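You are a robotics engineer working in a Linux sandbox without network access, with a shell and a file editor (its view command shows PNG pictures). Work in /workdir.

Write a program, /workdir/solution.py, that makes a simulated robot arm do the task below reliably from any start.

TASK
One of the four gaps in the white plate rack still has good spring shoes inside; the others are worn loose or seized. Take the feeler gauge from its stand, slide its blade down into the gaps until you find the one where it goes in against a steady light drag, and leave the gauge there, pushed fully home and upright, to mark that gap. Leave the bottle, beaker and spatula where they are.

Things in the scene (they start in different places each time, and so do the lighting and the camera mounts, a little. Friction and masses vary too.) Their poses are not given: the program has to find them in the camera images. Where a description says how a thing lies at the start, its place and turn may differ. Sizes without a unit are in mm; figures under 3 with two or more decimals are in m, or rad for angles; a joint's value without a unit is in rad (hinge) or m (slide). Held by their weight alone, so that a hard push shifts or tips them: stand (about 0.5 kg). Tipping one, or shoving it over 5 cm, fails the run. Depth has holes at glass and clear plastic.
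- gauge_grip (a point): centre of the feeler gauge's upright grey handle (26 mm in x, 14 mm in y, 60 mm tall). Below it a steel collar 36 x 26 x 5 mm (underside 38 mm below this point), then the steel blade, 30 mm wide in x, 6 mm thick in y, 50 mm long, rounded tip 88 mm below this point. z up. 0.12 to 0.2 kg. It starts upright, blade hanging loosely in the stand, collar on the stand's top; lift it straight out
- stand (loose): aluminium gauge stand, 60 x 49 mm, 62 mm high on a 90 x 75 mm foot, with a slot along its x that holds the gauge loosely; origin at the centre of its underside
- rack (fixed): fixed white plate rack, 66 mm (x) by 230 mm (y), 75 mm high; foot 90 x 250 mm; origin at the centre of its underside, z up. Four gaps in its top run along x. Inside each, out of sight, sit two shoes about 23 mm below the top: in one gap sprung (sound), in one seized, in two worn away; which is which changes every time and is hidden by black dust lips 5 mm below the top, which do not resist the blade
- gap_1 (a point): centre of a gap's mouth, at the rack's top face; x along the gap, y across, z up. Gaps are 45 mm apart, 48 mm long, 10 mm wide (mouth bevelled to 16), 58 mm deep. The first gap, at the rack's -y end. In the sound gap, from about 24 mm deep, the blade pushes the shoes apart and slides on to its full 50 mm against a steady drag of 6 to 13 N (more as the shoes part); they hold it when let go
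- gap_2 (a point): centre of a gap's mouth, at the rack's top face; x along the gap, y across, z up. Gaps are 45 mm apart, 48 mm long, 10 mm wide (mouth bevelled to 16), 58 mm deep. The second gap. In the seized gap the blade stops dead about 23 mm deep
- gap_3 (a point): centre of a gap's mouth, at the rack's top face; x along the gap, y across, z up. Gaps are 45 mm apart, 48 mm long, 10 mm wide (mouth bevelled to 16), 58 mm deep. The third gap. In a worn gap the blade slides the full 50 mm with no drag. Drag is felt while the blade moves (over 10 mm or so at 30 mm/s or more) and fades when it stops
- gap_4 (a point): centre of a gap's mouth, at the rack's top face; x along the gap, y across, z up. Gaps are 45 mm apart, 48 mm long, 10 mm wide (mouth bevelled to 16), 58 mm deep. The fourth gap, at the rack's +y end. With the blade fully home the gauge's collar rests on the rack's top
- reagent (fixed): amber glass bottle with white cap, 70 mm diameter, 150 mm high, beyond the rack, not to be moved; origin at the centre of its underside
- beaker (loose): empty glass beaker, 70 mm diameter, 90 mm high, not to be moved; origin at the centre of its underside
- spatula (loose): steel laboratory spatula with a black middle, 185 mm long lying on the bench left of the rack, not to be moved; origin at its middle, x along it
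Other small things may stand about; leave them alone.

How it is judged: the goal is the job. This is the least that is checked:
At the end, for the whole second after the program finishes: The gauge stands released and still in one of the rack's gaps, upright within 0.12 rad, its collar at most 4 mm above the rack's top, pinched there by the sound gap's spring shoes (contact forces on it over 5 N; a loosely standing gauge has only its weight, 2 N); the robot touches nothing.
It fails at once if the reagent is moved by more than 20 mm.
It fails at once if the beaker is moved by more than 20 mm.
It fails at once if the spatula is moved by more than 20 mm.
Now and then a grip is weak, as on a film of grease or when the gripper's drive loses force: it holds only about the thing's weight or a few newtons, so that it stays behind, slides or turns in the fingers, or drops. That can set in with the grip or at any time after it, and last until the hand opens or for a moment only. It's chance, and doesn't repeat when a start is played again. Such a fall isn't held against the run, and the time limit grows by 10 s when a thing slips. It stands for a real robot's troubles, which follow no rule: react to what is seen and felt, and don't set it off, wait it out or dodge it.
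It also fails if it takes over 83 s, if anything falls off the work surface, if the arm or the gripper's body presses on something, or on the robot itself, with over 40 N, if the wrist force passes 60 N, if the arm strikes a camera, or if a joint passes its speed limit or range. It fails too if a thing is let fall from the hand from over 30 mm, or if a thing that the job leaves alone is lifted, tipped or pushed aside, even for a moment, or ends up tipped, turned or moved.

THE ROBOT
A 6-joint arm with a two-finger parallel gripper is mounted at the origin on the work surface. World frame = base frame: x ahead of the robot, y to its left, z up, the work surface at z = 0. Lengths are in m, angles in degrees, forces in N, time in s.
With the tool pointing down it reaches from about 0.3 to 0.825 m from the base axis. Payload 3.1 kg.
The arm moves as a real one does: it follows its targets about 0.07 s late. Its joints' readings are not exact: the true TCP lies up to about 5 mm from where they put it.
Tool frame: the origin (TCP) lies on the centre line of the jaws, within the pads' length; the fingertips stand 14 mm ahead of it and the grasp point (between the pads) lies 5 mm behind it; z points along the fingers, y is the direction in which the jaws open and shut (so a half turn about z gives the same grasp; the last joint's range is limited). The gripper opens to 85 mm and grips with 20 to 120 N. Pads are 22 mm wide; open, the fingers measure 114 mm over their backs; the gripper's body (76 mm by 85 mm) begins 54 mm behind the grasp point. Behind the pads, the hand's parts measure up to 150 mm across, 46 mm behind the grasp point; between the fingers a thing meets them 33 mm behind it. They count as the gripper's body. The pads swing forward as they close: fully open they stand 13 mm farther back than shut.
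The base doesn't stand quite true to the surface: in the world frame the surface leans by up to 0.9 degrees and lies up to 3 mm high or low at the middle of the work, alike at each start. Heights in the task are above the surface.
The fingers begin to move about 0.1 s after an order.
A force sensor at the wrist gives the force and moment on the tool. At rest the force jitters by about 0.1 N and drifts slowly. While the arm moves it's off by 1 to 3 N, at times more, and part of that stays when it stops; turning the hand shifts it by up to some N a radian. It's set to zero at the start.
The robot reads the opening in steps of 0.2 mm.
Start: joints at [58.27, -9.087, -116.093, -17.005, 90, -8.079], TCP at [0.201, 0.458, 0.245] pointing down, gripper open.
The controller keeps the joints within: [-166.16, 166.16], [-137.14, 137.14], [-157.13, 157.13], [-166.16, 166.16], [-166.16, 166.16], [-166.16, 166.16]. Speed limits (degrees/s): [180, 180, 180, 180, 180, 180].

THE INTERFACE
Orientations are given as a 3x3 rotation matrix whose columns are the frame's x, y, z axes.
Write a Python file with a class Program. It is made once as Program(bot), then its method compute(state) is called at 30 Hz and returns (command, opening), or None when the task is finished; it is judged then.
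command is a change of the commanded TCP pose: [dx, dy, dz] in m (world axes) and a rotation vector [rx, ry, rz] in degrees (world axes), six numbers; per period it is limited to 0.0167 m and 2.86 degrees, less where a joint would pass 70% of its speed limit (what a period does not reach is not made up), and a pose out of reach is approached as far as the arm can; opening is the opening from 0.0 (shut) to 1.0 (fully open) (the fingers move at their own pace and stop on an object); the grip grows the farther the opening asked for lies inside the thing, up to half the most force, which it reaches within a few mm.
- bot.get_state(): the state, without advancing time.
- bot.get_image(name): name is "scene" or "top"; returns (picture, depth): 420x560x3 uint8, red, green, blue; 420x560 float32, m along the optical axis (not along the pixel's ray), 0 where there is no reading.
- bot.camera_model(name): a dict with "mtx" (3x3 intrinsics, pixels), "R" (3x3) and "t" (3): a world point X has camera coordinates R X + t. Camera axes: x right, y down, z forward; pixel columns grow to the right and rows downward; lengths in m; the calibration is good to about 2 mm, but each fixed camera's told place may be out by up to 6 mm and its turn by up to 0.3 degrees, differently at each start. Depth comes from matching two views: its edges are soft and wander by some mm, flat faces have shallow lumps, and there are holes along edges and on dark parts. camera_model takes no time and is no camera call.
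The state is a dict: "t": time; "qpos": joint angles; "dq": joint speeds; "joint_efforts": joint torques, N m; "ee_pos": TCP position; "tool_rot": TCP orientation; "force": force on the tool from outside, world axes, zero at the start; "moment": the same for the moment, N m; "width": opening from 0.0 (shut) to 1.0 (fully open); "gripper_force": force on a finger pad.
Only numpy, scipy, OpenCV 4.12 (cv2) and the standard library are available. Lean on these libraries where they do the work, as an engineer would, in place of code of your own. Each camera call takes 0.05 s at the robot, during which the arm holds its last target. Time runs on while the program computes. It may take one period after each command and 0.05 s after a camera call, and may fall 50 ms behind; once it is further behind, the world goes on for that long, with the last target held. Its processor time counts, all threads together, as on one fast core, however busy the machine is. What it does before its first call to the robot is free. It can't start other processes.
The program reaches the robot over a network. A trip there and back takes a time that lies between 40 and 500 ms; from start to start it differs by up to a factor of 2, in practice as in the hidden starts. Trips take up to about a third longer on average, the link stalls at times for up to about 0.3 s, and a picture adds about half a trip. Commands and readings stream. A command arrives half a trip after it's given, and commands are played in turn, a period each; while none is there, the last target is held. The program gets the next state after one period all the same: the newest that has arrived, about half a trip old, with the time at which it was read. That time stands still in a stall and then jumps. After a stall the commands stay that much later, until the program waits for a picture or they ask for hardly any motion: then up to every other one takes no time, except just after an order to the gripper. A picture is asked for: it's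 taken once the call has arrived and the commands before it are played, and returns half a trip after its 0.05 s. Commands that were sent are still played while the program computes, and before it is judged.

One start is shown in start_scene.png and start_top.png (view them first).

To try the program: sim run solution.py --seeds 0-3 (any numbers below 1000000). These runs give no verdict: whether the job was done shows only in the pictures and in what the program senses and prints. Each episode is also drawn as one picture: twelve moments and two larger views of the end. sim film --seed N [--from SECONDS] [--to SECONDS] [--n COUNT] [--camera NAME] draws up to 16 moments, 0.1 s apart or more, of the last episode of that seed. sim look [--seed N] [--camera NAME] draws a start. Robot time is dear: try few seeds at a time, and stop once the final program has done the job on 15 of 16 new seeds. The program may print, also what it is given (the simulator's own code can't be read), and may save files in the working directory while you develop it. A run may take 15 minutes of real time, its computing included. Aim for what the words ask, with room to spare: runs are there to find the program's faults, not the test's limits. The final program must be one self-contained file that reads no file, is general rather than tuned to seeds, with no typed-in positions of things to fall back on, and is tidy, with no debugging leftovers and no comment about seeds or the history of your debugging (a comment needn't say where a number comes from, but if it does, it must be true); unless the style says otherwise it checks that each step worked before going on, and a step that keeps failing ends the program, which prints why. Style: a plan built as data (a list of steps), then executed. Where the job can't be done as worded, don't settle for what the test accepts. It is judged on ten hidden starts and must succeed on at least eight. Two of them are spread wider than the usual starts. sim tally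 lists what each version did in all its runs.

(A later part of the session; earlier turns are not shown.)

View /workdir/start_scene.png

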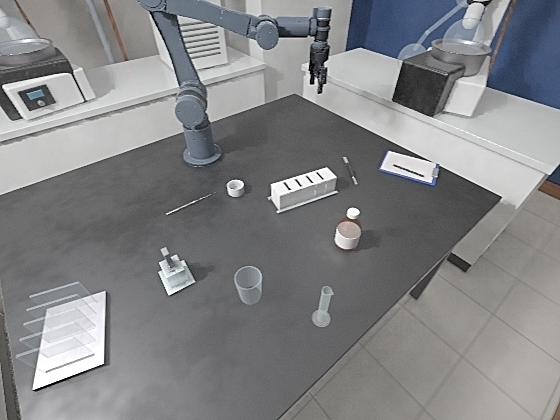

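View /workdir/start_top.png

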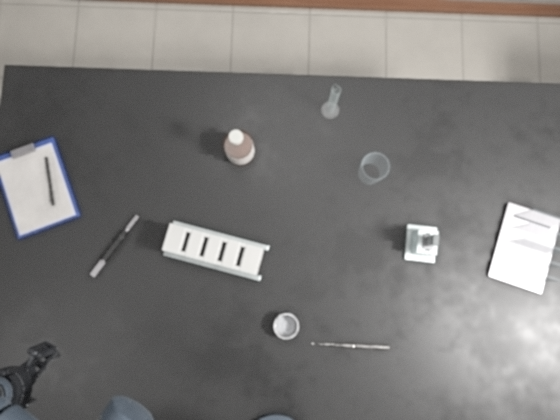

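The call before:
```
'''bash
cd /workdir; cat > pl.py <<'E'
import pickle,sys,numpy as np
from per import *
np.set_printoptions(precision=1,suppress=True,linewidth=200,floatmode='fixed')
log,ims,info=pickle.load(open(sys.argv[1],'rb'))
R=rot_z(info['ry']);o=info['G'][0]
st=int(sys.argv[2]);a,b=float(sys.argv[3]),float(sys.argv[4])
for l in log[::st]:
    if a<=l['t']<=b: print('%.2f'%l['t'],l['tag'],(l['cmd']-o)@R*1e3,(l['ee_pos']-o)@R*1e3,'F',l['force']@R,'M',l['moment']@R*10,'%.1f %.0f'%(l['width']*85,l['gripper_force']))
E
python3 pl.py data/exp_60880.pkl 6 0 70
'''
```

```text
0.00 go [-365.5  305.4  160.0] [-365.8  305.6  160.0] F [0.0 0.0 0.0] M [ 0.0 -0.0  0.0] 85.1 0
1.48 go [-355.5  296.3  159.5] [-365.8  305.6  160.0] F [ 0.0 -0.1 -0.1] M [ 0.0 -0.0 -0.0] 85.1 0
1.62 go [-330.9  273.9  158.3] [-365.7  305.6  160.0] F [ 0.0 -0.1  0.1] M [ 0.0 -0.0  0.0] 85.1 0
1.80 go [-292.9  239.2  156.4] [-364.4  305.1  163.2] F [-0.7  0.3  0.4] M [-0.0  0.2 -0.1] 74.0 0
2.07 go [-243.2  194.0  154.0] [-342.8  286.4  164.1] F [ 0.1 -0.1 -0.5] M [ 0.1  0.3 -0.1] 50.9 0
2.27 go [-184.1  140.2  151.1] [-307.9  256.4  163.5] F [-0.6  1.2  0.9] M [ 0.1  0.3 -0.1] 50.9 0
2.42 go [-118.5   80.5  147.9] [-274.1  226.0  162.1] F [0.3 1.0 0.1] M [ 0.0  0.2 -0.0] 50.9 0
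2.66 go [-49.4  17.5 144.6] [-207.4  166.0  159.2] F [ 0.7  0.5 -0.1] M [-0.0  0.0 -0.1] 50.9 0
2.82 go [ 19.9 -45.6 141.2] [-157.2  120.9  157.0] F [ 0.9  1.1 -0.1] M [ 0.0 -0.2 -0.1] 50.9 0
3.02 go [  86.3 -106.1  137.9] [-91.9  58.2 151.4] F [ 1.1 -3.3  2.5] M [-0.0 -0.3  0.0] 50.9 0
3.21 go [ 146.7 -161.0  135.0] [-26.6  -2.6 146.1] F [ 1.3 -1.8  0.2] M [-0.2 -0.5 -0.1] 50.9 0
3.48 go [ 198.1 -207.9  132.5] [ 45.9 -66.0 142.6] F [-3.2 19.8 -0.3] M [14.7  3.0  0.1] 50.9 0
3.68 go [ 238.2 -244.4  130.5] [ 111.5 -130.8  139.8] F [ 2.5 -0.8  0.5] M [-0.0 -0.7 -0.2] 50.9 0
3.81 go [ 265.1 -269.0  129.2] [ 147.7 -165.2  138.1] F [ 3.5 -0.8 -0.7] M [-0.3 -0.9 -0.1] 50.9 0
4.08 go [ 277.7 -280.3  128.6] [ 213.6 -226.3  136.5] F [ 4.0 -1.7  1.3] M [-0.5 -0.9 -0.2] 50.9 0
4.25 go [ 278.5 -281.1  128.6] [ 244.3 -254.9  134.8] F [ 3.3 -2.4  0.8] M [-0.6 -1.0 -0.3] 50.9 0
4.41 go [ 278.5 -281.1  128.6] [ 263.4 -272.6  133.8] F [ 1.7 -0.9  0.2] M [-0.7 -0.9 -0.2] 50.9 0
4.67 go [ 278.5 -281.1  128.6] [ 276.6 -280.8  133.7] F [ 2.8 -1.5 -0.3] M [-0.4 -0.8 -0.2] 50.9 0
4.82 go [ 278.5 -281.1  128.3] [ 277.4 -280.7  133.9] F [ 2.5 -1.2 -0.2] M [-0.5 -0.8 -0.3] 50.9 0
5.06 go [ 278.6 -281.2  115.7] [ 278.1 -278.8  133.7] F [ 2.7 -1.5 -0.3] M [-0.5 -0.8 -0.3] 50.9 0
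5.25 go [ 278.9 -281.3   88.8] [ 278.3 -277.7  133.7] F [ 2.6 -1.8  0.1] M [-0.7 -0.7 -0.2] 50.9 0
5.38 go [ 279.3 -281.4   58.0] [ 278.4 -277.4  133.1] F [ 2.4 -1.2  0.5] M [-0.5 -0.7 -0.3] 50.9 0
5.61 go [ 279.5 -281.5   35.0] [ 279.9 -277.7  117.0] F [ 2.5 -0.8  0.5] M [-0.5 -0.7 -0.2] 50.9 0
5.82 go [ 279.6 -281.6   28.3] [ 279.8 -277.7   85.7] F [ 3.3 -2.0  0.7] M [-0.5 -1.0 -0.3] 50.9 0
6.06 go [ 279.6 -281.6   28.3] [ 280.0 -277.7   51.3] F [ 3.1 -0.9 -0.3] M [-0.5 -0.8 -0.2] 50.9 0
6.24 go [ 279.6 -281.6   28.3] [ 279.7 -277.7   35.5] F [ 2.2 -1.6 -0.3] M [-0.6 -0.7 -0.2] 50.9 0
6.47 close [ 279.6 -281.6   28.3] [ 279.9 -277.7   33.8] F [ 2.4 -1.1  0.1] M [-0.5 -0.7 -0.2] 50.9 0
7.80 close [ 279.6 -281.6   28.3] [ 279.5 -277.5   33.3] F [ 2.7 -0.9 -0.1] M [-0.4 -0.8 -0.3] 50.9 0
8.08 close [ 279.6 -281.6   28.3] [ 279.5 -277.5   33.3] F [ 2.8 -1.0 -0.0] M [-0.5 -0.8 -0.3] 50.9 0
8.25 close [ 279.6 -281.6   28.3] [ 279.5 -277.5   33.3] F [ 2.8 -1.1  0.1] M [-0.5 -0.8 -0.3] 45.9 0
8.48 close [ 279.6 -281.6   28.3] [ 279.5 -277.5   33.3] F [ 2.7 -1.1  0.1] M [-0.4 -0.8 -0.3] 33.7 0
8.66 close [ 279.6 -281.6   28.3] [ 279.5 -277.5   33.3] F [ 2.7 -1.2 -0.1] M [-0.5 -0.8 -0.3] 25.1 0
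8.87 close [ 279.6 -281.6   28.3] [ 279.5 -277.5   33.3] F [ 2.7 -1.1 -0.0] M [-0.5 -0.8 -0.3] 15.4 0
9.07 close [ 279.6 -281.6   28.3] [ 279.7 -277.5   33.6] F [ 2.7 -1.3  0.5] M [-0.7 -0.9 -0.4] 12.9 60
9.22 close [ 279.6 -281.6   28.3] [ 279.7 -277.4   33.5] F [ 2.7 -1.4  0.5] M [-0.8 -0.8 -0.2] 12.9 60
9.45 close [ 279.6 -281.6   28.3] [ 279.7 -277.5   33.5] F [ 2.7 -1.2  0.4] M [-0.6 -0.8 -0.2] 12.9 60
9.68 lift [ 279.6 -281.6   28.5] [ 279.7 -277.5   33.5] F [ 2.7 -1.4  0.5] M [-0.5 -0.8 -0.2] 12.9 60
9.88 lift [ 279.6 -281.6   41.1] [ 279.7 -277.4   33.5] F [ 2.8 -1.4  0.4] M [-0.6 -0.8 -0.4] 12.9 60
10.07 lift [ 279.6 -281.6   67.9] [ 279.7 -277.5   33.5] F [ 2.6 -1.4  0.6] M [-0.7 -0.8 -0.3] 12.9 60
10.20 lift [ 279.6 -281.6   98.6] [ 278.7 -277.3   33.5] F [ 2.8 -1.3 -0.3] M [-1.2 -1.9 -0.3] 12.9 60
10.48 lift [ 279.6 -281.6  121.6] [ 278.2 -277.2   65.8] F [ 3.5 -1.4 -1.2] M [-0.5 -0.8 -0.2] 12.9 60
10.66 lift [ 279.6 -281.6  128.3] [ 278.3 -277.2   91.9] F [ 3.8 -1.9 -1.2] M [-0.5 -0.8 -0.3] 12.9 60
10.84 lift [ 279.6 -281.6  128.3] [ 278.6 -277.3  115.9] F [ 2.6 -2.1 -2.6] M [-0.6 -0.7 -0.3] 12.9 60
11.04 lift [ 279.6 -281.6  128.3] [ 279.1 -277.4  130.0] F [ 3.0 -1.5 -1.5] M [-0.5 -0.6 -0.2] 12.9 60
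11.20 lift [ 279.6 -281.6  128.3] [ 279.4 -277.4  132.8] F [ 2.2 -1.1 -2.0] M [-0.5 -0.8 -0.3] 12.9 60
12.57 carry [ 276.6 -278.3  128.2] [ 279.6 -277.5  133.7] F [ 2.7 -1.1 -1.7] M [-0.5 -0.7 -0.3] 12.9 60
12.80 carry [ 261.5 -261.9  127.7] [ 279.6 -277.6  133.8] F [ 2.6 -1.0 -1.7] M [-0.5 -0.8 -0.3] 12.9 60
13.01 carry [ 234.9 -232.9  126.9] [ 279.5 -277.7  133.9] F [ 3.0 -1.5 -2.2] M [-0.6 -0.8 -0.3] 12.9 60
13.18 carry [ 199.4 -194.1  125.8] [ 274.1 -274.2  136.7] F [ 3.0 -1.8 -1.0] M [-1.3 -1.1 -0.3] 12.9 60
13.40 carry [ 158.2 -149.2  124.5] [ 252.9 -250.8  134.9] F [ 3.7 -1.6 -1.8] M [-1.0 -1.0 -0.3] 12.9 60
13.57 carry [ 115.4 -102.5  123.2] [ 227.0 -222.1  134.5] F [ 3.0 -1.8 -2.3] M [-0.9 -1.1 -0.3] 12.9 60
13.79 carry [ 74.9 -58.4 122.0] [ 186.6 -177.3  133.7] F [ 2.6 -4.3 -0.4] M [-0.8 -0.9 -0.3] 12.9 60
13.99 carry [ 40.6 -21.0 120.9] [ 144.6 -131.0  132.9] F [ 1.3 -2.1  0.7] M [-0.6 -0.9 -0.3] 12.9 60
14.21 carry [ 15.8   6.0 120.2] [ 99.1 -80.7 131.9] F [ 3.7 -1.3 -1.2] M [-0.6 -0.6 -0.3] 12.9 60
14.37 carry [  2.7  20.2 119.8] [ 69.5 -46.8 132.2] F [ 2.4 -1.9 -1.7] M [-0.5 -0.5 -0.4] 12.9 60
14.58 carry [  1.1  22.1 119.7] [ 34.7  -8.0 131.4] F [ 3.4 -1.5 -2.5] M [-0.6 -0.6 -0.3] 12.9 60
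14.80 carry [  1.1  22.1 119.7] [  9.8  21.8 130.8] F [ 1.3  2.4 -0.7] M [ 6.2  1.5 -0.2] 12.9 60
15.00 carry [  1.1  22.1 119.7] [  1.3  28.0 127.6] F [ 2.5 -2.0 -1.9] M [-0.5 -0.5 -0.3] 12.9 60
15.19 carry [  1.1  22.1 119.7] [  0.9  27.2 126.6] F [ 3.1 -2.0 -1.3] M [-0.9 -0.8 -0.3] 12.9 60
16.57 carry [  1.1  22.1 110.0] [  1.1  25.7 125.0] F [ 3.0 -1.7 -1.5] M [-0.7 -0.8 -0.4] 12.9 60
16.76 carry [ 1.1 22.1 98.0] [  1.1  25.7 125.0] F [ 2.9 -1.8 -1.5] M [-0.7 -0.8 -0.4] 12.9 60
16.99 top [ 1.1 22.1 97.7] [  0.3  25.4 120.0] F [ 3.4 -2.3 -0.7] M [-0.8 -1.2 -0.3] 12.9 60
17.19 top [ 1.1 22.1 97.7] [  0.3  25.4 105.6] F [ 3.3 -2.2 -2.1] M [-0.7 -0.9 -0.4] 12.9 60
17.35 top [ 1.1 22.1 97.7] [  0.8  25.5 102.4] F [ 3.1 -2.2 -1.8] M [-0.7 -0.9 -0.4] 12.9 60
17.59 top [ 1.1 22.1 97.0] [  0.9  25.6 102.6] F [ 2.9 -2.1 -1.8] M [-0.8 -0.9 -0.3] 12.9 60
17.78 top [ 1.1 22.1 96.2] [  0.9  25.6 102.6] F [ 2.8 -2.2 -1.8] M [-0.9 -0.8 -0.4] 12.9 60
17.93 top [ 1.1 22.1 95.4] [  1.2  25.7 102.9] F [ 2.9 -1.9 -1.5] M [-0.9 -0.9 -0.4] 12.9 60
18.19 top [ 1.1 22.1 94.6] [  1.1  25.7 101.8] F [ 2.9 -2.3 -1.7] M [-0.8 -0.8 -0.3] 12.9 60
18.32 top [ 1.1 22.1 93.8] [  1.1  25.7 101.2] F [ 3.1 -2.1 -1.6] M [-0.9 -0.9 -0.4] 12.9 60
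18.57 top [ 1.1 22.1 93.0] [  1.1  25.6 100.1] F [ 2.9 -2.1 -1.2] M [-0.7 -1.0 -0.4] 12.9 60
18.73 top [ 1.1 22.1 92.2] [ 1.1 25.7 99.6] F [ 2.9 -1.9 -1.4] M [-0.9 -0.9 -0.4] 12.9 60
18.96 top [ 1.1 22.1 91.4] [ 1.1 25.6 98.7] F [ 3.2 -2.0 -1.5] M [-0.9 -1.0 -0.4] 12.9 60
19.18 top [ 1.1 22.1 90.6] [ 1.1 25.6 97.9] F [ 2.9 -1.9 -1.4] M [-0.8 -1.0 -0.3] 12.9 60
19.38 top [ 1.1 22.1 89.8] [ 1.1 25.6 97.1] F [ 2.8 -2.2 -1.8] M [-0.9 -0.8 -0.3] 12.9 60
19.52 top [ 1.1 22.1 89.0] [ 1.1 25.7 96.5] F [ 3.1 -2.1 -1.5] M [-0.7 -0.8 -0.3] 12.9 60
19.78 top [ 1.1 22.1 88.2] [ 1.1 25.7 95.4] F [ 3.1 -1.8 -1.4] M [-0.7 -0.9 -0.4] 12.9 60
19.99 top [ 1.1 22.1 87.4] [ 1.1 25.7 94.6] F [ 3.1 -1.9 -1.3] M [-0.7 -0.9 -0.3] 12.9 60
20.12 top [ 1.1 22.1 86.6] [ 1.1 25.6 94.0] F [ 3.0 -2.0 -1.3] M [-0.7 -0.9 -0.3] 12.9 60
20.37 top [ 1.1 22.1 85.8] [ 1.1 25.6 93.1] F [ 3.0 -2.2 -1.3] M [-0.7 -0.9 -0.3] 12.9 60
20.57 top [ 1.1 22.1 85.0] [ 1.1 25.7 92.3] F [ 3.3 -2.0 -1.5] M [-0.8 -0.9 -0.3] 12.9 60
20.78 top [ 1.1 22.1 84.2] [ 1.3 25.7 91.8] F [ 2.7 -2.2  0.3] M [-1.0 -0.2 -0.4] 12.9 60
20.97 top [ 1.1 22.1 84.1] [ 1.7 25.9 91.7] F [ 2.1 -2.5  3.9] M [-2.0  1.6 -0.4] 12.9 61
21.18 top [ 1.1 22.1 84.1] [ 2.1 26.1 91.7] F [ 1.2 -2.7  8.2] M [-2.5  3.7 -0.3] 12.9 61
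21.36 top [ 1.1 22.1 84.1] [ 2.4 26.2 91.7] F [ 0.8 -2.6  9.7] M [-2.7  4.6 -0.4] 12.9 62
21.52 top [ 1.1 22.1 84.1] [ 2.4 26.2 91.7] F [ 0.7 -2.5  9.6] M [-2.7  4.7 -0.3] 12.9 62
21.78 up [ 1.1 22.1 88.8] [ 2.4 26.2 91.7] F [ 0.8 -2.6  9.7] M [-2.7  4.7 -0.3] 12.9 62
21.95 over [ 1.1 19.4 92.0] [ 2.4 26.2 91.7] F [ 0.7 -2.6  9.6] M [-2.7  4.7 -0.3] 12.9 62
22.15 over [ 1.1  0.2 91.5] [ 2.3 26.2 91.7] F [ 2.4 -1.7  9.5] M [-0.7  0.7 -0.3] 12.9 62
22.28 in [ 1.1 -0.4 91.5] [-0.2 25.3 91.7] F [ 3.4 -1.6  2.4] M [ 0.1 -3.0 -0.3] 12.9 61
22.57 in [ 1.1 -0.4 91.5] [-0.5 22.0 93.9] F [ 2.6 -1.4 -2.2] M [-0.3 -0.8 -0.3] 12.9 60
22.77 in [ 1.1 -0.4 91.5] [ 4.1  2.5 99.0] F [ 2.3 -2.8 -1.1] M [-1.0 -0.3 -0.3] 12.9 60
22.98 in [ 1.1 -0.4 90.1] [ 2.1  2.6 97.5] F [ 2.8 -2.4 -1.7] M [-1.0 -1.0 -0.4] 12.9 60
23.17 in [ 1.1 -0.4 88.5] [ 1.8  2.4 97.0] F [ 3.0 -2.3 -1.5] M [-1.0 -1.0 -0.3] 12.9 60
23.32 in [ 1.1 -0.4 86.9] [ 1.1  2.9 96.4] F [ 3.0 -1.9 -1.5] M [-0.8 -0.9 -0.4] 12.9 60
23.50 in [ 1.1 -0.4 85.3] [ 0.2  3.1 95.3] F [ 2.7 -1.7 -1.9] M [-0.8 -0.8 -0.4] 12.9 60
23.76 in [ 1.1 -0.4 83.7] [ 0.8  3.4 93.9] F [ 2.9 -1.9 -1.4] M [-0.9 -0.9 -0.3] 12.9 60
23.93 in [ 1.1 -0.4 82.1] [ 0.9  3.4 92.1] F [ 3.2 -2.1 -1.7] M [-0.8 -0.9 -0.3] 12.9 60
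24.06 in [ 1.1 -0.4 80.5] [ 0.9  3.4 90.9] F [ 2.9 -1.9 -2.0] M [-0.8 -0.9 -0.3] 12.9 60
24.38 in [ 1.1 -0.4 78.9] [ 1.0  3.3 88.2] F [ 3.0 -2.2 -1.5] M [-0.8 -1.0 -0.3] 12.9 60
24.55 in [ 1.1 -0.4 77.3] [ 1.2  3.4 88.1] F [ 3.1 -2.0 -1.3] M [-0.7 -0.8 -0.3] 12.9 60
24.77 in [ 1.1 -0.4 75.7] [ 1.0  3.1 86.1] F [ 2.5 -2.3 -1.5] M [-1.1 -0.8 -0.3] 12.9 60
24.98 in [ 1.1 -0.4 74.1] [ 1.1  3.1 84.4] F [ 2.9 -2.3 -1.4] M [-1.2 -0.8 -0.4] 12.9 60
25.18 in [ 1.1 -0.4 72.5] [ 1.1  3.1 82.9] F [ 2.9 -2.3 -1.5] M [-1.2 -0.9 -0.4] 12.9 60
25.38 in [ 1.1 -0.4 71.5] [ 1.1  3.1 81.3] F [ 2.9 -2.2 -1.4] M [-1.1 -0.9 -0.4] 12.9 60
25.55 in [ 1.1 -0.4 71.5] [ 1.1  3.1 79.9] F [ 3.1 -2.3 -1.5] M [-1.2 -0.8 -0.4] 12.9 60
25.78 in [ 1.1 -0.4 71.5] [ 1.1  3.0 78.0] F [ 2.9 -1.9 -1.2] M [-1.1 -0.9 -0.4] 12.9 60
25.96 in [ 1.1 -0.4 71.5] [ 1.0  3.0 76.7] F [ 3.0 -2.2 -1.3] M [-0.8 -0.9 -0.4] 12.9 60
26.18 y+ [ 1.1 -0.4 71.5] [ 1.1  3.0 76.6] F [ 3.0 -2.1 -1.2] M [-1.2 -0.9 -0.4] 12.9 60
26.38 y+ [ 1.1 -0.4 71.5] [ 1.1  3.0 76.6] F [ 3.1 -2.1 -1.2] M [-1.1 -0.9 -0.3] 12.9 60
26.52 y+ [ 1.1 -0.4 71.5] [ 1.1  3.0 76.6] F [ 3.0 -2.1 -1.2] M [-1.1 -0.9 -0.4] 12.9 60
26.77 y+ [ 1.1 -0.2 71.5] [ 1.1  3.0 76.6] F [ 3.1 -2.2 -1.3] M [-1.2 -0.9 -0.3] 12.9 60
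26.92 y+ [ 1.1  0.6 71.5] [ 1.1  3.0 76.6] F [ 3.0 -2.2 -1.2] M [-1.2 -0.9 -0.3] 12.9 60
27.17 y+ [ 1.1  1.4 71.5] [ 1.1  3.0 76.6] F [ 3.0 -2.3 -1.3] M [-1.1 -0.9 -0.4] 12.9 60
27.32 y+ [ 1.1  2.2 71.5] [ 1.1  3.1 76.6] F [ 3.0 -2.4 -1.3] M [-2.0 -1.0 -0.4] 12.9 60
27.57 y+ [ 1.1  3.0 71.5] [ 1.0  3.0 76.0] F [ 2.9 -1.8 -1.3] M [-0.6 -0.9 -0.3] 12.9 60
27.77 y+ [ 1.1  3.6 71.5] [ 0.6  3.6 75.4] F [ 3.2 -5.9 -0.8] M [-11.5  -1.9  -0.4] 12.9 60
27.98 y+ [ 1.1  3.6 71.5] [ 0.4  4.1 75.1] F [ 3.0 -9.2 -0.2] M [-19.9  -1.7  -0.3] 12.9 60
28.18 y+ [ 1.1  3.6 71.5] [ 0.2  4.3 74.6] F [  3.4 -10.9   0.1] M [-24.5  -2.4  -0.2] 12.9 60
28.39 y+ [ 1.1  3.6 71.5] [ 0.0  4.5 74.3] F [  3.5 -11.5   0.4] M [-26.1  -2.5  -0.2] 12.9 60
28.42 y- [ 1.1  3.1 71.5] [ 0.0  4.5 74.3] F [  3.3 -11.4   0.5] M [-26.1  -2.4  -0.2] 12.9 60
28.75 y- [ 1.1 -0.3 71.5] [ 0.0  4.5 74.3] F [  3.5 -11.5   0.3] M [-26.1  -2.4  -0.1] 12.9 60
28.96 y- [ 1.1 -0.4 71.5] [ 0.1  4.5 74.3] F [  3.6 -11.4   0.3] M [-26.0  -2.4  -0.2] 12.9 60
29.12 y- [ 1.1 -0.4 71.5] [ 0.0  4.5 74.3] F [  3.6 -11.4   0.4] M [-26.1  -2.5  -0.1] 12.9 60
29.38 y- [ 1.1 -0.4 71.5] [ 0.2  4.0 74.2] F [ 2.5 -8.2 -0.6] M [-17.3   0.7  -0.5] 12.9 60
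29.57 y- [ 1.1 -1.1 71.5] [ 0.3  4.0 74.2] F [ 2.4 -8.2 -0.6] M [-17.3   0.7  -0.6] 12.9 60
29.73 y- [ 1.1 -1.9 71.5] [ 0.2  4.0 74.2] F [ 2.4 -8.1 -0.5] M [-17.3   0.7  -0.6] 12.9 60
29.98 y- [ 1.1 -2.7 71.5] [ 0.3  3.9 74.1] F [ 2.6 -7.0 -0.9] M [-14.8   0.7  -0.6] 12.9 60
30.15 y- [ 1.1 -3.2 71.5] [ 0.7  3.5 75.0] F [ 2.6 -5.2 -1.5] M [-8.8 -0.4 -0.7] 12.9 60
30.37 y- [ 1.1 -3.2 71.5] [ 1.6  2.8 77.4] F [ 3.2 -2.4 -1.6] M [-2.0 -1.0 -0.4] 12.9 60
30.57 y- [ 1.1 -3.2 71.5] [ 1.4  1.9 77.3] F [ 3.1 -2.2 -1.5] M [-0.8 -0.9 -0.3] 12.9 60
30.73 y- [ 1.1 -3.2 71.5] [ 1.4  1.2 77.2] F [ 2.9 -1.9 -1.4] M [-0.8 -0.8 -0.3] 12.9 60
30.94 y- [ 1.1 -2.9 71.5] [ 1.1  1.0 76.9] F [ 2.9 -2.2 -1.1] M [-0.8 -0.8 -0.3] 12.9 60
31.18 y- [ 1.1 -0.5 71.5] [ 1.1  0.6 76.8] F [ 3.0 -1.9 -1.5] M [-0.8 -0.9 -0.3] 12.9 60
31.36 shoe [ 1.1 -0.4 71.5] [ 1.1  0.6 76.8] F [ 3.1 -2.0 -1.5] M [-0.8 -0.9 -0.3] 12.9 60
31.58 shoe [ 1.1 -0.4 71.5] [ 0.9  1.0 76.8] F [ 2.8 -2.0 -1.6] M [-0.8 -0.9 -0.4] 12.9 60
31.77 shoe [ 1.1 -0.4 71.5] [ 0.4  2.0 76.5] F [ 2.9 -1.6 -1.5] M [-0.8 -0.8 -0.3] 12.9 60
31.82 shoe [ 1.1 -0.4 70.5] [ 0.2  2.2 76.2] F [ 3.3 -1.8 -1.4] M [-0.7 -0.8 -0.3] 12.9 60
32.16 shoe [ 1.1 -0.4 69.3] [-0.1  2.9 75.3] F [ 2.9 -1.9 -1.3] M [-0.8 -1.0 -0.4] 12.9 60
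32.33 shoe [ 1.1 -0.4 68.1] [ 0.4  3.0 75.7] F [ 3.0 -2.4 -1.6] M [-1.4 -1.0 -0.3] 12.9 60
32.52 shoe [ 1.1 -0.4 66.9] [ 0.9  3.1 75.2] F [ 2.7 -3.0 -1.5] M [-3.8 -0.4 -0.4] 12.9 60
32.78 shoe [ 1.1 -0.4 65.7] [ 2.3  3.3 75.2] F [ 2.5 -4.5 -0.9] M [-7.2  0.5 -0.4] 12.9 60
32.94 shoe [ 1.1 -0.4 64.5] [ 2.8  3.3 74.9] F [ 2.7 -5.1 -0.8] M [-8.8 -0.8 -0.5] 12.9 60
33.17 shoe [ 1.1 -0.4 63.3] [ 1.7  3.2 72.1] F [ 3.5 -3.2 -0.9] M [-4.8 -1.2 -0.4] 12.9 60
33.35 shoe [ 1.1 -0.4 62.1] [ 1.3  3.1 70.6] F [ 3.6 -3.0 -1.1] M [-3.7 -1.0 -0.4] 12.9 60
33.57 shoe [ 1.1 -0.4 60.9] [ 1.2  3.1 69.1] F [ 3.1 -2.9 -1.3] M [-3.4 -0.9 -0.4] 12.9 60
33.77 shoe [ 1.1 -0.4 59.7] [ 1.1  3.1 67.8] F [ 3.4 -3.6 -1.3] M [-5.7 -0.9 -0.5] 12.9 60
33.98 shoe [ 1.1 -0.4 58.5] [ 1.0  3.2 66.5] F [ 3.0 -4.5 -0.8] M [-7.4 -0.9 -0.6] 12.9 60
34.18 shoe [ 1.1 -0.4 57.5] [ 1.0  3.2 65.3] F [ 2.9 -4.8 -1.0] M [-8.4 -0.9 -0.5] 12.9 60
34.35 shoe [ 1.1 -0.4 57.5] [ 1.0  3.2 64.3] F [ 3.3 -5.0 -0.8] M [-9.1 -1.0 -0.6] 12.9 60
34.59 shoe [ 1.1 -0.4 57.5] [ 1.0  3.2 62.9] F [ 3.0 -5.6 -0.6] M [-10.0  -0.8  -0.6] 12.9 60
34.79 shoe [ 1.1 -0.4 57.5] [ 1.0  3.2 62.6] F [ 2.9 -5.3 -0.5] M [-10.5  -0.7  -0.6] 12.9 60
34.92 drag [ 1.1 -0.4 57.5] [ 1.0  3.2 62.6] F [ 2.9 -5.5 -0.5] M [-10.8  -0.8  -0.5] 12.9 60
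35.19 drag [ 1.1 -0.4 57.5] [ 1.0  3.2 62.6] F [ 3.0 -5.7 -0.6] M [-11.2  -0.8  -0.5] 12.9 60
35.33 drag [ 1.1 -0.4 57.5] [ 1.0  3.3 62.6] F [ 2.9 -5.8 -0.5] M [-11.4  -0.8  -0.6] 12.9 60
35.56 drag [ 1.1 -0.4 56.3] [ 1.0  3.2 62.6] F [ 3.0 -5.9 -0.5] M [-11.6  -0.9  -0.4] 12.9 60
35.77 drag [ 1.1 -0.4 49.3] [ 1.0  3.2 62.6] F [ 3.0 -6.0 -0.4] M [-11.7  -0.9  -0.5] 12.9 60
35.98 drag [ 1.1 -0.4 42.3] [ 1.1  3.3 62.6] F [ 2.3 -6.5 -0.1] M [-12.8   1.3  -0.6] 12.9 60
36.15 drag [ 1.1 -0.4 41.1] [ 1.0  3.2 57.0] F [ 2.5 -6.2 -0.6] M [-12.1  -0.9  -0.6] 12.9 60
36.34 drag [ 1.1 -0.4 41.1] [ 1.0  3.2 50.4] F [ 2.7 -7.0 -0.5] M [-13.3  -0.6  -0.6] 12.9 60
36.55 drag [ 1.1 -0.4 41.1] [ 0.8  3.2 45.9] F [ 2.4 -6.3 -0.9] M [-13.0   1.0  -0.6] 12.9 60
36.72 drag [ 1.1 -0.4 41.1] [ 0.8  3.2 45.9] F [ 2.0 -6.4 -1.3] M [-13.1   1.4  -0.6] 12.9 60
36.99 out [ 1.1 -0.4 44.5] [ 0.8  3.2 46.0] F [ 2.1 -6.3 -1.6] M [-13.2   1.5  -0.6] 12.9 60
37.18 out [ 1.1 -0.4 56.1] [ 0.8  3.2 46.0] F [ 2.2 -6.8 -1.6] M [-14.1   1.2  -0.6] 12.9 60
37.33 out [ 1.1 -0.4 71.5] [ 0.8  3.2 46.0] F [ 2.2 -6.8 -1.6] M [-14.2   1.1  -0.6] 12.9 60
37.48 out [ 1.1 -0.4 85.0] [-0.2  3.1 46.6] F [ 3.7 -5.9 -2.1] M [-10.7  -2.9  -0.6] 12.9 60
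37.73 out [ 1.1 -0.4 91.3] [-0.0  3.3 63.5] F [ 3.5 -6.2 -2.0] M [-12.7  -0.8  -0.6] 12.9 60
37.98 over [ 1.1 14.0 91.5] [ 0.6  3.4 83.1] F [ 3.6 -6.3 -2.1] M [-12.7  -0.8  -0.5] 12.9 60
38.17 over [ 1.0 41.6 91.5] [ 0.9  4.8 94.9] F [ 2.8 -2.4 -0.8] M [-1.0 -1.0 -0.4] 12.9 60
38.39 in [ 1.0 44.2 91.5] [ 1.1  7.2 98.1] F [ 3.4 -4.1 -0.5] M [-2.4 -1.1 -0.4] 12.9 60
38.48 in [ 1.0 44.2 91.5] [ 0.6 16.9 98.1] F [ 2.8 -2.5 -1.1] M [-1.1 -0.9 -0.3] 12.9 60
38.78 in [ 1.0 44.2 91.5] [-2.5 53.0 96.9] F [ 2.3  0.9 -1.5] M [ 2.0  0.7 -0.4] 12.9 60
38.96 in [ 1.0 44.2 90.4] [ 1.1 46.7 96.7] F [ 3.3 -2.4 -1.5] M [-2.2 -1.3 -0.3] 12.9 60
39.14 in [ 1.0 44.2 88.8] [ 0.8 47.7 96.7] F [ 2.2 -1.8 -1.8] M [-0.9 -0.2 -0.3] 12.9 60
39.35 in [ 1.0 44.2 87.2] [ 1.3 47.8 96.5] F [ 2.6 -1.8 -1.5] M [-0.8 -0.9 -0.3] 12.9 60
39.56 in [ 1.0 44.2 85.6] [ 2.3 48.3 96.3] F [ 3.0 -1.9 -1.6] M [-0.7 -0.8 -0.3] 12.9 60
39.78 in [ 1.0 44.2 84.0] [ 2.6 48.4 94.9] F [ 2.7 -2.5 -1.6] M [-0.7 -0.8 -0.4] 12.9 60
39.98 in [ 1.0 44.2 82.4] [ 1.6 48.0 92.1] F [ 2.8 -1.8 -1.8] M [-0.7 -0.9 -0.4] 12.9 60
40.18 in [ 1.0 44.2 80.8] [ 1.3 47.7 90.0] F [ 3.2 -1.9 -1.6] M [-0.8 -0.9 -0.3] 12.9 60
40.38 in [ 1.0 44.2 79.2] [ 1.2 47.6 88.3] F [ 2.8 -1.9 -1.4] M [-0.8 -0.9 -0.3] 12.9 60
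40.53 in [ 1.0 44.2 77.6] [ 1.1 47.6 86.9] F [ 3.2 -1.9 -1.2] M [-0.7 -0.9 -0.4] 12.9 60
40.73 in [ 1.0 44.2 76.0] [ 1.1 47.6 85.3] F [ 2.9 -2.1 -1.2] M [-0.8 -0.9 -0.3] 12.9 60
40.98 in [ 1.0 44.2 74.4] [ 1.1 47.6 83.4] F [ 3.0 -2.2 -1.4] M [-0.7 -0.8 -0.3] 12.9 60
41.17 in [ 1.0 44.2 72.8] [ 1.1 47.6 81.9] F [ 3.0 -1.9 -1.5] M [-0.7 -0.9 -0.3] 12.9 60
41.38 in [ 1.0 44.2 71.5] [ 1.1 47.6 80.1] F [ 3.3 -1.9 -1.6] M [-0.8 -0.8 -0.3] 12.9 60
41.58 in [ 1.0 44.2 71.5] [ 0.9 47.9 78.6] F [ 2.9 -1.9 -1.4] M [-0.7 -0.8 -0.3] 12.9 60
41.79 in [ 1.0 44.2 71.5] [ 0.9 47.9 76.8] F [ 2.7 -2.0 -1.4] M [-0.9 -0.9 -0.3] 12.9 60
41.92 in [ 1.0 44.2 71.5] [ 0.9 47.9 76.6] F [ 3.0 -2.1 -1.3] M [-1.1 -0.9 -0.4] 12.9 60
42.12 shoe [ 1.0 44.2 71.5] [ 0.9 47.9 76.6] F [ 3.0 -2.0 -1.4] M [-1.1 -0.8 -0.4] 12.9 60
42.38 shoe [ 1.0 44.2 71.5] [ 0.9 47.9 76.6] F [ 3.1 -2.1 -1.4] M [-1.1 -1.0 -0.4] 12.9 60
42.58 shoe [ 1.0 44.2 71.5] [ 0.9 47.9 76.6] F [ 3.0 -2.1 -1.5] M [-1.2 -0.9 -0.3] 12.9 60
42.79 shoe [ 1.0 44.2 71.3] [ 0.9 47.9 76.6] F [ 3.1 -2.1 -1.5] M [-1.1 -0.9 -0.4] 12.9 60
42.97 shoe [ 1.0 44.2 70.1] [ 0.9 47.9 76.6] F [ 3.0 -2.0 -1.5] M [-1.1 -0.9 -0.3] 12.9 60
43.15 shoe [ 1.0 44.2 68.9] [ 0.9 47.9 76.6] F [ 3.0 -2.1 -1.5] M [-1.1 -0.8 -0.4] 12.9 60
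43.33 shoe [ 1.0 44.2 67.7] [ 1.2 48.0 76.5] F [ 3.2 -2.0 -1.0] M [-1.0 -1.0 -0.4] 12.9 60
43.58 shoe [ 1.0 44.2 66.5] [ 0.9 47.8 74.5] F [ 3.0 -2.0 -1.7] M [-0.8 -0.9 -0.3] 12.9 60
43.78 shoe [ 1.0 44.2 65.3] [ 0.9 47.9 73.2] F [ 2.7 -2.1 -1.1] M [-1.1 -0.8 -0.3] 12.9 60
43.88 shoe [ 1.0 44.2 64.1] [ 0.9 47.9 72.7] F [ 3.1 -2.3 -1.5] M [-1.2 -0.8 -0.3] 12.9 60
44.14 shoe [ 1.0 44.2 62.9] [ 0.9 47.9 71.3] F [ 2.9 -1.9 -1.4] M [-1.2 -0.9 -0.4] 12.9 60
44.38 shoe [ 1.0 44.2 61.7] [ 0.9 47.9 69.9] F [ 2.7 -2.3 -1.8] M [-1.3 -0.8 -0.3] 12.9 60
44.51 shoe [ 1.0 44.2 60.5] [ 0.9 47.9 69.1] F [ 3.0 -1.9 -1.6] M [-1.1 -0.8 -0.4] 12.9 60
44.77 shoe [ 1.0 44.2 59.3] [ 0.9 47.9 67.6] F [ 2.8 -2.1 -1.5] M [-1.2 -0.9 -0.3] 12.9 60
44.94 shoe [ 1.0 44.2 58.1] [ 0.9 47.8 66.6] F [ 3.1 -2.1 -1.7] M [-1.2 -0.9 -0.4] 12.9 60
45.16 shoe [ 1.0 44.2 57.5] [ 0.9 47.8 65.2] F [ 3.0 -2.4 -1.5] M [-1.2 -0.9 -0.4] 12.9 60
45.28 shoe [ 1.0 44.2 57.5] [ 0.9 47.8 64.4] F [ 2.8 -2.4 -1.4] M [-2.0 -0.9 -0.4] 12.9 60
45.56 shoe [ 1.0 44.2 57.5] [ 0.9 47.8 62.8] F [ 2.9 -3.3 -1.4] M [-3.2 -1.0 -0.4] 12.9 60
45.77 shoe [ 1.0 44.2 57.5] [ 0.9 47.9 62.6] F [ 2.9 -3.3 -1.4] M [-3.9 -0.6 -0.4] 12.9 60
45.95 drag [ 1.0 44.2 57.5] [ 0.9 47.9 62.6] F [ 2.8 -3.3 -1.4] M [-4.3 -0.6 -0.5] 12.9 60
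46.12 drag [ 1.0 44.2 57.5] [ 0.9 47.9 62.6] F [ 2.8 -3.5 -1.3] M [-4.5 -0.6 -0.4] 12.9 60
46.35 drag [ 1.0 44.2 57.5] [ 0.9 47.9 62.6] F [ 2.8 -3.6 -1.4] M [-4.9 -0.7 -0.4] 12.9 60
46.59 drag [ 1.0 44.2 54.0] [ 0.9 47.9 62.6] F [ 2.8 -3.6 -1.4] M [-5.1 -0.7 -0.4] 12.9 60
46.77 drag [ 1.0 44.2 47.0] [ 0.9 47.9 62.6] F [ 2.8 -3.7 -1.5] M [-5.3 -0.8 -0.4] 12.9 60
46.98 drag [ 1.0 44.2 41.1] [ 1.4 48.0 61.7] F [ 3.3 -3.8 -0.8] M [-7.4 -1.1 -0.5] 12.9 60
47.19 drag [ 1.0 44.2 41.1] [ 1.1 47.9 54.4] F [ 3.2 -4.0 -1.0] M [-6.5 -0.9 -0.4] 12.9 60
47.38 drag [ 1.0 44.2 41.1] [ 0.9 47.8 47.7] F [ 3.0 -3.6 -1.0] M [-6.9 -0.8 -0.5] 12.9 60
47.58 drag [ 1.0 44.2 41.1] [ 0.8 47.8 46.1] F [ 2.7 -4.2 -1.7] M [-6.6  0.1 -0.5] 12.9 60
47.78 out [ 1.0 44.2 41.3] [ 0.8 47.8 46.1] F [ 2.6 -4.2 -1.8] M [-6.8  0.0 -0.6] 12.9 60
47.94 out [ 1.0 44.2 47.6] [ 0.8 47.8 46.0] F [ 2.8 -4.6 -1.6] M [-7.9 -0.1 -0.5] 12.9 60
48.18 out [ 1.0 44.2 61.1] [ 0.8 47.8 46.1] F [ 2.8 -4.6 -1.7] M [-7.8 -0.1 -0.5] 12.9 60
48.38 out [ 1.0 44.2 76.5] [-0.8 47.7 46.8] F [ 2.8 -2.8 -1.8] M [-3.4 -0.8 -0.5] 12.9 60
48.58 out [ 1.0 44.2 88.1] [-0.6 47.7 56.1] F [ 2.3 -3.5 -1.3] M [-4.4 -0.9 -0.5] 12.9 60
48.79 over [ 1.0 44.8 91.5] [ 0.4 48.0 74.4] F [ 2.2 -4.5 -2.7] M [-7.3 -0.8 -0.5] 12.9 60
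48.99 over [ 1.0 69.4 91.5] [ 0.8 48.6 89.3] F [ 4.0 -2.9 -1.2] M [-0.5 -0.8 -0.3] 12.9 60
49.19 over [ 1.0 89.1 91.5] [ 0.9 48.3 96.5] F [ 2.5 -1.9 -1.3] M [-0.9 -0.8 -0.4] 12.9 60
49.38 in [ 1.0 89.1 91.5] [ 1.6 57.2 98.8] F [ 3.3 -3.4 -0.7] M [-1.6 -1.1 -0.3] 12.9 60
49.52 in [ 1.0 89.1 91.5] [ 0.5 77.6 97.2] F [ 2.3 -2.2 -0.9] M [-0.4 -0.8 -0.4] 12.9 60
49.77 in [ 1.0 89.1 91.5] [-1.5 96.0 96.6] F [ 3.2 -2.0 -1.9] M [-1.0 -1.2 -0.4] 12.9 60
49.93 in [ 1.0 89.1 89.9] [ 1.3 91.8 96.6] F [ 2.2 -1.4 -2.1] M [-0.7 -0.2 -0.3] 12.9 60
50.15 in [ 1.0 89.1 88.3] [ 1.0 92.5 96.6] F [ 3.0 -2.0 -1.5] M [-0.9 -1.0 -0.4] 12.9 60
50.38 in [ 1.0 89.1 86.7] [ 1.8 92.9 96.4] F [ 3.2 -1.8 -1.5] M [-0.6 -0.9 -0.3] 12.9 60
50.57 in [ 1.0 89.1 85.1] [ 2.4 93.2 96.2] F [ 3.0 -1.8 -1.6] M [-0.8 -0.8 -0.3] 12.9 60
50.73 in [ 1.0 89.1 83.5] [ 2.8 93.5 95.5] F [ 3.1 -1.6 -0.8] M [-0.8 -1.0 -0.3] 12.9 60
50.96 in [ 1.0 89.1 81.9] [ 1.7 92.7 91.9] F [ 2.7 -1.8 -1.5] M [-0.7 -0.8 -0.4] 12.9 60
51.17 in [ 1.0 89.1 80.3] [ 1.4 92.6 90.2] F [ 3.0 -2.1 -1.4] M [-0.9 -0.9 -0.4] 12.9 60
51.38 in [ 1.0 89.1 78.7] [ 1.2 92.5 88.2] F [ 3.1 -2.0 -1.5] M [-0.8 -0.9 -0.4] 12.9 60
51.58 in [ 1.0 89.1 77.1] [ 1.2 92.5 86.6] F [ 3.1 -1.7 -1.5] M [-0.7 -0.9 -0.3] 12.9 60
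51.76 in [ 1.0 89.1 75.5] [ 1.2 92.5 85.2] F [ 2.9 -2.1 -1.5] M [-0.8 -1.0 -0.4] 12.9 60
51.93 in [ 1.0 89.1 73.9] [ 1.0 92.8 83.8] F [ 2.6 -2.2 -1.9] M [-0.9 -1.0 -0.3] 12.9 60
52.17 in [ 1.0 89.1 72.3] [ 0.9 92.9 81.8] F [ 3.0 -2.0 -1.7] M [-0.8 -0.9 -0.3] 12.9 60
52.31 in [ 1.0 89.1 71.5] [ 0.9 92.9 80.8] F [ 3.0 -2.3 -1.7] M [-0.9 -0.9 -0.4] 12.9 60
52.52 in [ 1.0 89.1 71.5] [ 0.9 92.9 79.1] F [ 3.0 -2.3 -1.5] M [-1.1 -0.8 -0.3] 12.9 60
52.73 in [ 1.0 89.1 71.5] [ 0.9 92.9 77.4] F [ 3.2 -2.1 -1.6] M [-1.2 -0.9 -0.3] 12.9 60
52.97 in [ 1.0 89.1 71.5] [ 0.9 92.9 76.6] F [ 3.0 -2.2 -1.5] M [-1.1 -0.9 -0.3] 12.9 60
53.15 shoe [ 1.0 89.1 71.5] [ 0.9 92.8 76.6] F [ 3.0 -2.0 -1.4] M [-1.1 -1.0 -0.4] 12.9 60
53.38 shoe [ 1.0 89.1 71.5] [ 0.9 92.8 76.6] F [ 3.1 -2.1 -1.5] M [-1.1 -1.0 -0.3] 12.9 60
53.52 shoe [ 1.0 89.1 71.5] [ 0.9 92.9 76.6] F [ 3.3 -2.1 -1.4] M [-1.0 -1.0 -0.4] 12.9 60
53.71 shoe [ 1.0 89.1 70.9] [ 0.9 92.9 76.6] F [ 3.1 -2.1 -1.5] M [-1.0 -0.9 -0.4] 12.9 60
53.88 shoe [ 1.0 89.1 69.7] [ 0.9 92.9 76.6] F [ 3.1 -2.1 -1.5] M [-1.1 -0.9 -0.3] 12.9 60
54.16 shoe [ 1.0 89.1 68.5] [ 0.9 92.9 76.6] F [ 3.1 -2.0 -1.4] M [-1.1 -0.9 -0.4] 12.9 60
54.37 shoe [ 1.0 89.1 67.3] [ 0.9 92.7 75.5] F [ 2.9 -2.0 -1.6] M [-1.0 -0.9 -0.3] 12.9 60
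54.55 shoe [ 1.0 89.1 66.1] [ 0.9 92.7 74.4] F [ 3.0 -2.1 -1.6] M [-0.9 -0.9 -0.3] 12.9 60
54.78 shoe [ 1.0 89.1 64.9] [ 0.9 92.8 73.0] F [ 2.9 -1.8 -1.3] M [-0.6 -0.9 -0.4] 12.9 60
54.96 shoe [ 1.0 89.1 63.7] [ 1.0 92.7 72.0] F [ 2.6 -1.9 -1.5] M [-0.8 -0.8 -0.4] 12.9 60
55.14 shoe [ 1.0 89.1 62.5] [ 0.9 92.8 70.8] F [ 2.9 -2.3 -1.5] M [-1.2 -0.9 -0.3] 12.9 60
55.36 shoe [ 1.0 89.1 61.3] [ 1.2 92.2 69.6] F [ 3.2 -2.3 -1.3] M [-1.1 -0.8 -0.3] 12.9 60
55.59 shoe [ 1.0 89.1 60.1] [ 1.4 92.1 68.3] F [ 3.1 -5.3  0.7] M [-9.9 -0.6 -0.3] 12.9 60
55.78 shoe [ 1.0 89.1 58.9] [ 1.4 92.0 67.1] F [ 2.9 -7.5  1.5] M [-16.0  -1.1  -0.4] 12.9 60
55.92 shoe [ 1.0 89.1 57.7] [ 1.4 91.9 66.3] F [ 2.6 -8.4  2.6] M [-18.3  -0.0  -0.3] 12.9 60
56.17 shoe [ 1.0 89.1 57.5] [ 1.5 92.0 64.9] F [ 2.8 -7.5  2.0] M [-16.1  -0.5  -0.3] 12.9 60
56.32 shoe [ 1.0 89.1 57.5] [ 1.4 92.0 64.0] F [ 3.1 -7.0  1.2] M [-14.9  -1.2  -0.3] 12.9 60
56.58 shoe [ 1.0 89.1 57.5] [ 1.3 92.0 62.6] F [ 3.8 -7.1  0.8] M [-15.0  -2.6  -0.3] 12.9 60
56.74 shoe [ 1.0 89.1 57.5] [ 1.3 92.0 62.6] F [ 3.7 -7.2  0.9] M [-15.0  -2.3  -0.3] 12.9 60
56.91 drag [ 1.0 89.1 57.5] [ 1.3 92.0 62.5] F [ 3.7 -7.1  0.9] M [-15.1  -2.3  -0.3] 12.9 60
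57.12 drag [ 1.0 89.1 57.5] [ 1.2 92.0 62.6] F [ 3.5 -7.1  0.7] M [-15.1  -2.3  -0.3] 12.9 60
57.38 drag [ 1.0 89.1 57.5] [ 1.3 92.0 62.6] F [ 3.5 -7.1  0.9] M [-15.0  -2.4  -0.2] 12.9 60
57.55 drag [ 1.0 89.1 51.6] [ 1.3 92.0 62.6] F [ 3.6 -7.1  0.9] M [-15.0  -2.3  -0.3] 12.9 60
57.75 drag [ 1.0 89.1 44.6] [ 1.3 92.0 62.6] F [ 3.6 -7.0  0.9] M [-15.0  -2.3  -0.2] 12.9 60
57.98 drag [ 1.0 89.1 41.1] [ 1.3 92.0 59.2] F [ 3.1 -6.9  0.5] M [-15.6  -1.6  -0.2] 12.9 60
58.16 drag [ 1.0 89.1 41.1] [ 1.1 91.9 52.7] F [ 2.6 -7.9  1.2] M [-16.1  -0.9  -0.2] 12.9 60
58.38 drag [ 1.0 89.1 41.1] [ 0.9 91.8 45.8] F [ 3.2 -7.4  0.5] M [-15.7  -1.5  -0.2] 12.9 60
58.55 drag [ 1.0 89.1 41.1] [ 0.9 91.8 45.7] F [ 2.8 -7.9  0.4] M [-16.4  -0.4  -0.2] 12.9 60
58.72 out [ 1.0 89.1 42.4] [ 1.0 91.8 45.8] F [ 2.8 -7.8  0.2] M [-16.4  -0.3  -0.2] 12.9 60
58.98 out [ 1.0 89.1 51.5] [ 1.0 91.8 45.7] F [ 2.9 -7.8  0.3] M [-16.4  -0.4  -0.2] 12.9 60
59.18 out [ 1.0 89.1 66.3] [ 0.9 91.8 45.7] F [ 2.9 -7.8  0.2] M [-16.4  -0.3  -0.2] 12.9 60
59.33 out [ 1.0 89.1 81.1] [-0.9 91.5 46.1] F [ 5.5 -4.3 -2.5] M [-6.8 -7.7 -0.2] 12.9 60
59.52 out [ 1.0 89.1 90.2] [-1.7 91.7 57.5] F [ 2.3 -6.1 -4.5] M [-9.1  0.7 -0.3] 12.9 59
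59.76 over [ 1.0 94.8 91.5] [ 0.8 93.1 79.7] F [ 2.9 -4.1 -1.0] M [-9.3 -0.2 -0.5] 12.9 60
59.98 over [  1.1 124.3  91.5] [ 1.1 93.5 93.0] F [ 3.2 -2.1 -1.1] M [-0.7 -1.0 -0.3] 12.9 60
60.12 in [  1.1 134.0  91.5] [ 0.8 93.4 96.7] F [ 3.1 -2.0 -1.6] M [-0.7 -0.9 -0.3] 12.9 60
60.33 in [  1.1 134.0  91.5] [  1.3 105.4  99.2] F [ 4.0 -2.4 -0.6] M [-1.7 -1.3 -0.4] 12.9 60
60.58 in [  1.1 134.0  91.5] [ -1.1 138.6  96.8] F [ 3.5 -1.7 -2.0] M [-0.2 -1.2 -0.3] 12.9 60
60.75 in [  1.1 134.0  90.9] [ -1.3 139.9  96.3] F [ 3.3 -2.0 -1.7] M [-0.9 -0.8 -0.3] 12.9 60
60.92 in [  1.1 134.0  89.3] [  1.3 136.9  96.7] F [ 3.4 -1.3 -1.0] M [-0.2 -1.0 -0.3] 12.9 60
61.17 in [  1.1 134.0  87.7] [  1.5 137.0  96.8] F [ 2.9 -2.0 -1.6] M [-0.7 -0.8 -0.3] 12.9 60
61.38 in [  1.1 134.0  86.1] [  2.1 137.4  96.3] F [ 2.8 -2.1 -1.3] M [-0.7 -0.9 -0.4] 12.9 60
61.58 in [  1.1 134.0  84.5] [  2.9 137.9  96.0] F [ 2.8 -2.0 -1.7] M [-0.8 -0.8 -0.3] 12.9 60
61.78 in [  1.1 134.0  82.9] [  2.6 137.9  94.1] F [ 2.9 -1.6 -1.7] M [-0.7 -0.8 -0.4] 12.9 60
61.98 in [  1.1 134.0  81.3] [  1.8 137.6  91.3] F [ 2.9 -1.6 -1.7] M [-0.7 -0.9 -0.3] 12.9 60
62.17 in [  1.1 134.0  79.7] [  1.5 137.5  89.4] F [ 3.0 -2.0 -1.2] M [-0.7 -0.9 -0.3] 12.9 60
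62.27 in [  1.1 134.0  78.1] [  1.4 137.4  88.5] F [ 3.0 -1.8 -1.4] M [-0.7 -0.9 -0.3] 12.9 60
62.53 in [  1.1 134.0  76.5] [  1.3 137.4  86.3] F [ 2.9 -1.9 -1.2] M [-0.8 -0.8 -0.4] 12.9 60
62.78 in [  1.1 134.0  74.9] [  1.3 137.4  84.3] F [ 3.3 -2.4 -1.3] M [-0.8 -0.9 -0.4] 12.9 60
62.96 in [  1.1 134.0  73.3] [  1.3 137.4  82.9] F [ 2.8 -1.7 -1.4] M [-0.7 -0.8 -0.3] 12.9 60
63.12 in [  1.1 134.0  71.7] [  1.1 137.7  81.7] F [ 3.0 -1.9 -1.1] M [-0.7 -0.8 -0.3] 12.9 60
63.38 in [  1.1 134.0  71.5] [  1.0 137.8  79.6] F [ 3.1 -1.8 -1.3] M [-0.7 -0.9 -0.4] 12.9 60
63.57 in [  1.1 134.0  71.5] [  1.0 137.8  78.0] F [ 3.0 -1.9 -1.4] M [-0.9 -0.9 -0.3] 12.9 60
63.74 in [  1.1 134.0  71.5] [  0.9 137.8  76.7] F [ 3.2 -1.9 -2.0] M [-0.8 -0.8 -0.3] 12.9 60
63.98 in [  1.1 134.0  71.5] [  0.9 137.8  76.6] F [ 3.0 -2.1 -1.4] M [-1.0 -1.0 -0.3] 12.9 60
64.13 shoe [  1.1 134.0  71.5] [  1.0 137.8  76.6] F [ 2.9 -2.0 -1.5] M [-1.0 -0.9 -0.4] 12.9 60
64.35 shoe [  1.1 134.0  71.5] [  1.0 137.8  76.6] F [ 2.9 -2.1 -1.3] M [-1.2 -0.8 -0.4] 12.9 60
64.58 shoe [  1.1 134.0  71.5] [  0.9 137.8  76.6] F [ 3.0 -2.1 -1.3] M [-1.2 -0.9 -0.3] 12.9 60
64.76 shoe [  1.1 134.0  70.5] [  1.0 137.8  76.6] F [ 3.1 -2.1 -1.3] M [-1.1 -0.9 -0.3] 12.9 60
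64.95 shoe [  1.1 134.0  69.3] [  0.9 137.8  76.6] F [ 3.0 -2.2 -1.2] M [-1.1 -0.9 -0.4] 12.9 60
65.14 shoe [  1.1 134.0  68.1] [  1.3 137.8  76.7] F [ 3.1 -2.3 -1.2] M [-1.1 -1.0 -0.3] 12.9 60
65.38 shoe [  1.1 134.0  66.9] [  1.0 137.8  74.7] F [ 2.9 -1.8 -1.2] M [-1.2 -0.8 -0.4] 12.9 60
65.56 shoe [  1.1 134.0  65.7] [  0.9 137.8  73.7] F [ 3.0 -2.0 -1.4] M [-0.9 -0.9 -0.3] 12.9 60
65.78 shoe [  1.1 134.0  64.5] [  1.0 137.8  72.5] F [ 3.2 -2.1 -1.1] M [-1.1 -0.8 -0.3] 12.9 60
65.94 shoe [  1.1 134.0  63.3] [  1.0 137.8  72.0] F [ 3.0 -2.2 -1.4] M [-1.2 -0.9 -0.4] 12.9 60
66.14 shoe [  1.1 134.0  62.1] [  0.9 137.7  71.0] F [ 3.1 -1.9 -1.8] M [-0.8 -0.9 -0.4] 12.9 60
66.29 shoe [  1.1 134.0  60.9] [  1.0 137.7  70.1] F [ 3.0 -2.3 -1.3] M [-1.1 -0.9 -0.3] 12.9 60
66.53 shoe [  1.1 134.0  59.7] [  1.0 137.7  68.7] F [ 2.9 -2.2 -1.4] M [-1.2 -0.9 -0.4] 12.9 60
66.75 shoe [  1.1 134.0  58.5] [  1.1 137.7  67.5] F [ 2.7 -2.4 -0.2] M [-1.7 -0.0 -0.3] 12.9 60
66.99 shoe [  1.1 134.0  57.5] [  1.8 137.9  67.4] F [ 0.8 -4.7  7.6] M [-9.4  5.6 -0.6] 12.9 61
67.14 shoe [  1.1 134.0  57.5] [  2.3 138.1  67.3] F [-0.1 -6.6 11.4] M [-14.0   8.5  -0.7] 12.9 62
67.28 shoe [  1.1 134.0  57.5] [  2.7 138.1  67.3] F [-1.4 -8.2 14.8] M [-17.9  11.0  -0.9] 12.9 62
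67.56 shoe [  1.1 134.0  57.5] [  3.5 138.4  67.2] F [ -3.1 -11.1  20.9] M [-25.6  15.7  -1.4] 12.9 63
67.78 out [  1.1 134.0  57.7] [  3.5 138.4  67.2] F [ -3.0 -11.1  20.7] M [-25.8  15.8  -1.4] 12.9 63
67.92 out [  1.1 134.0  66.7] [  3.5 138.4  67.2] F [ -3.1 -11.1  20.8] M [-25.8  15.8  -1.3] 12.9 63
68.18 out [  1.1 134.0  82.2] [  3.5 138.4  67.2] F [ -3.0 -11.2  20.8] M [-25.8  15.7  -1.3] 12.9 63
68.39 out [  1.1 134.0  91.3] [  1.5 137.7  67.4] F [ 4.9 -2.2  6.7] M [-1.6 -5.7 -0.4] 12.9 61
```

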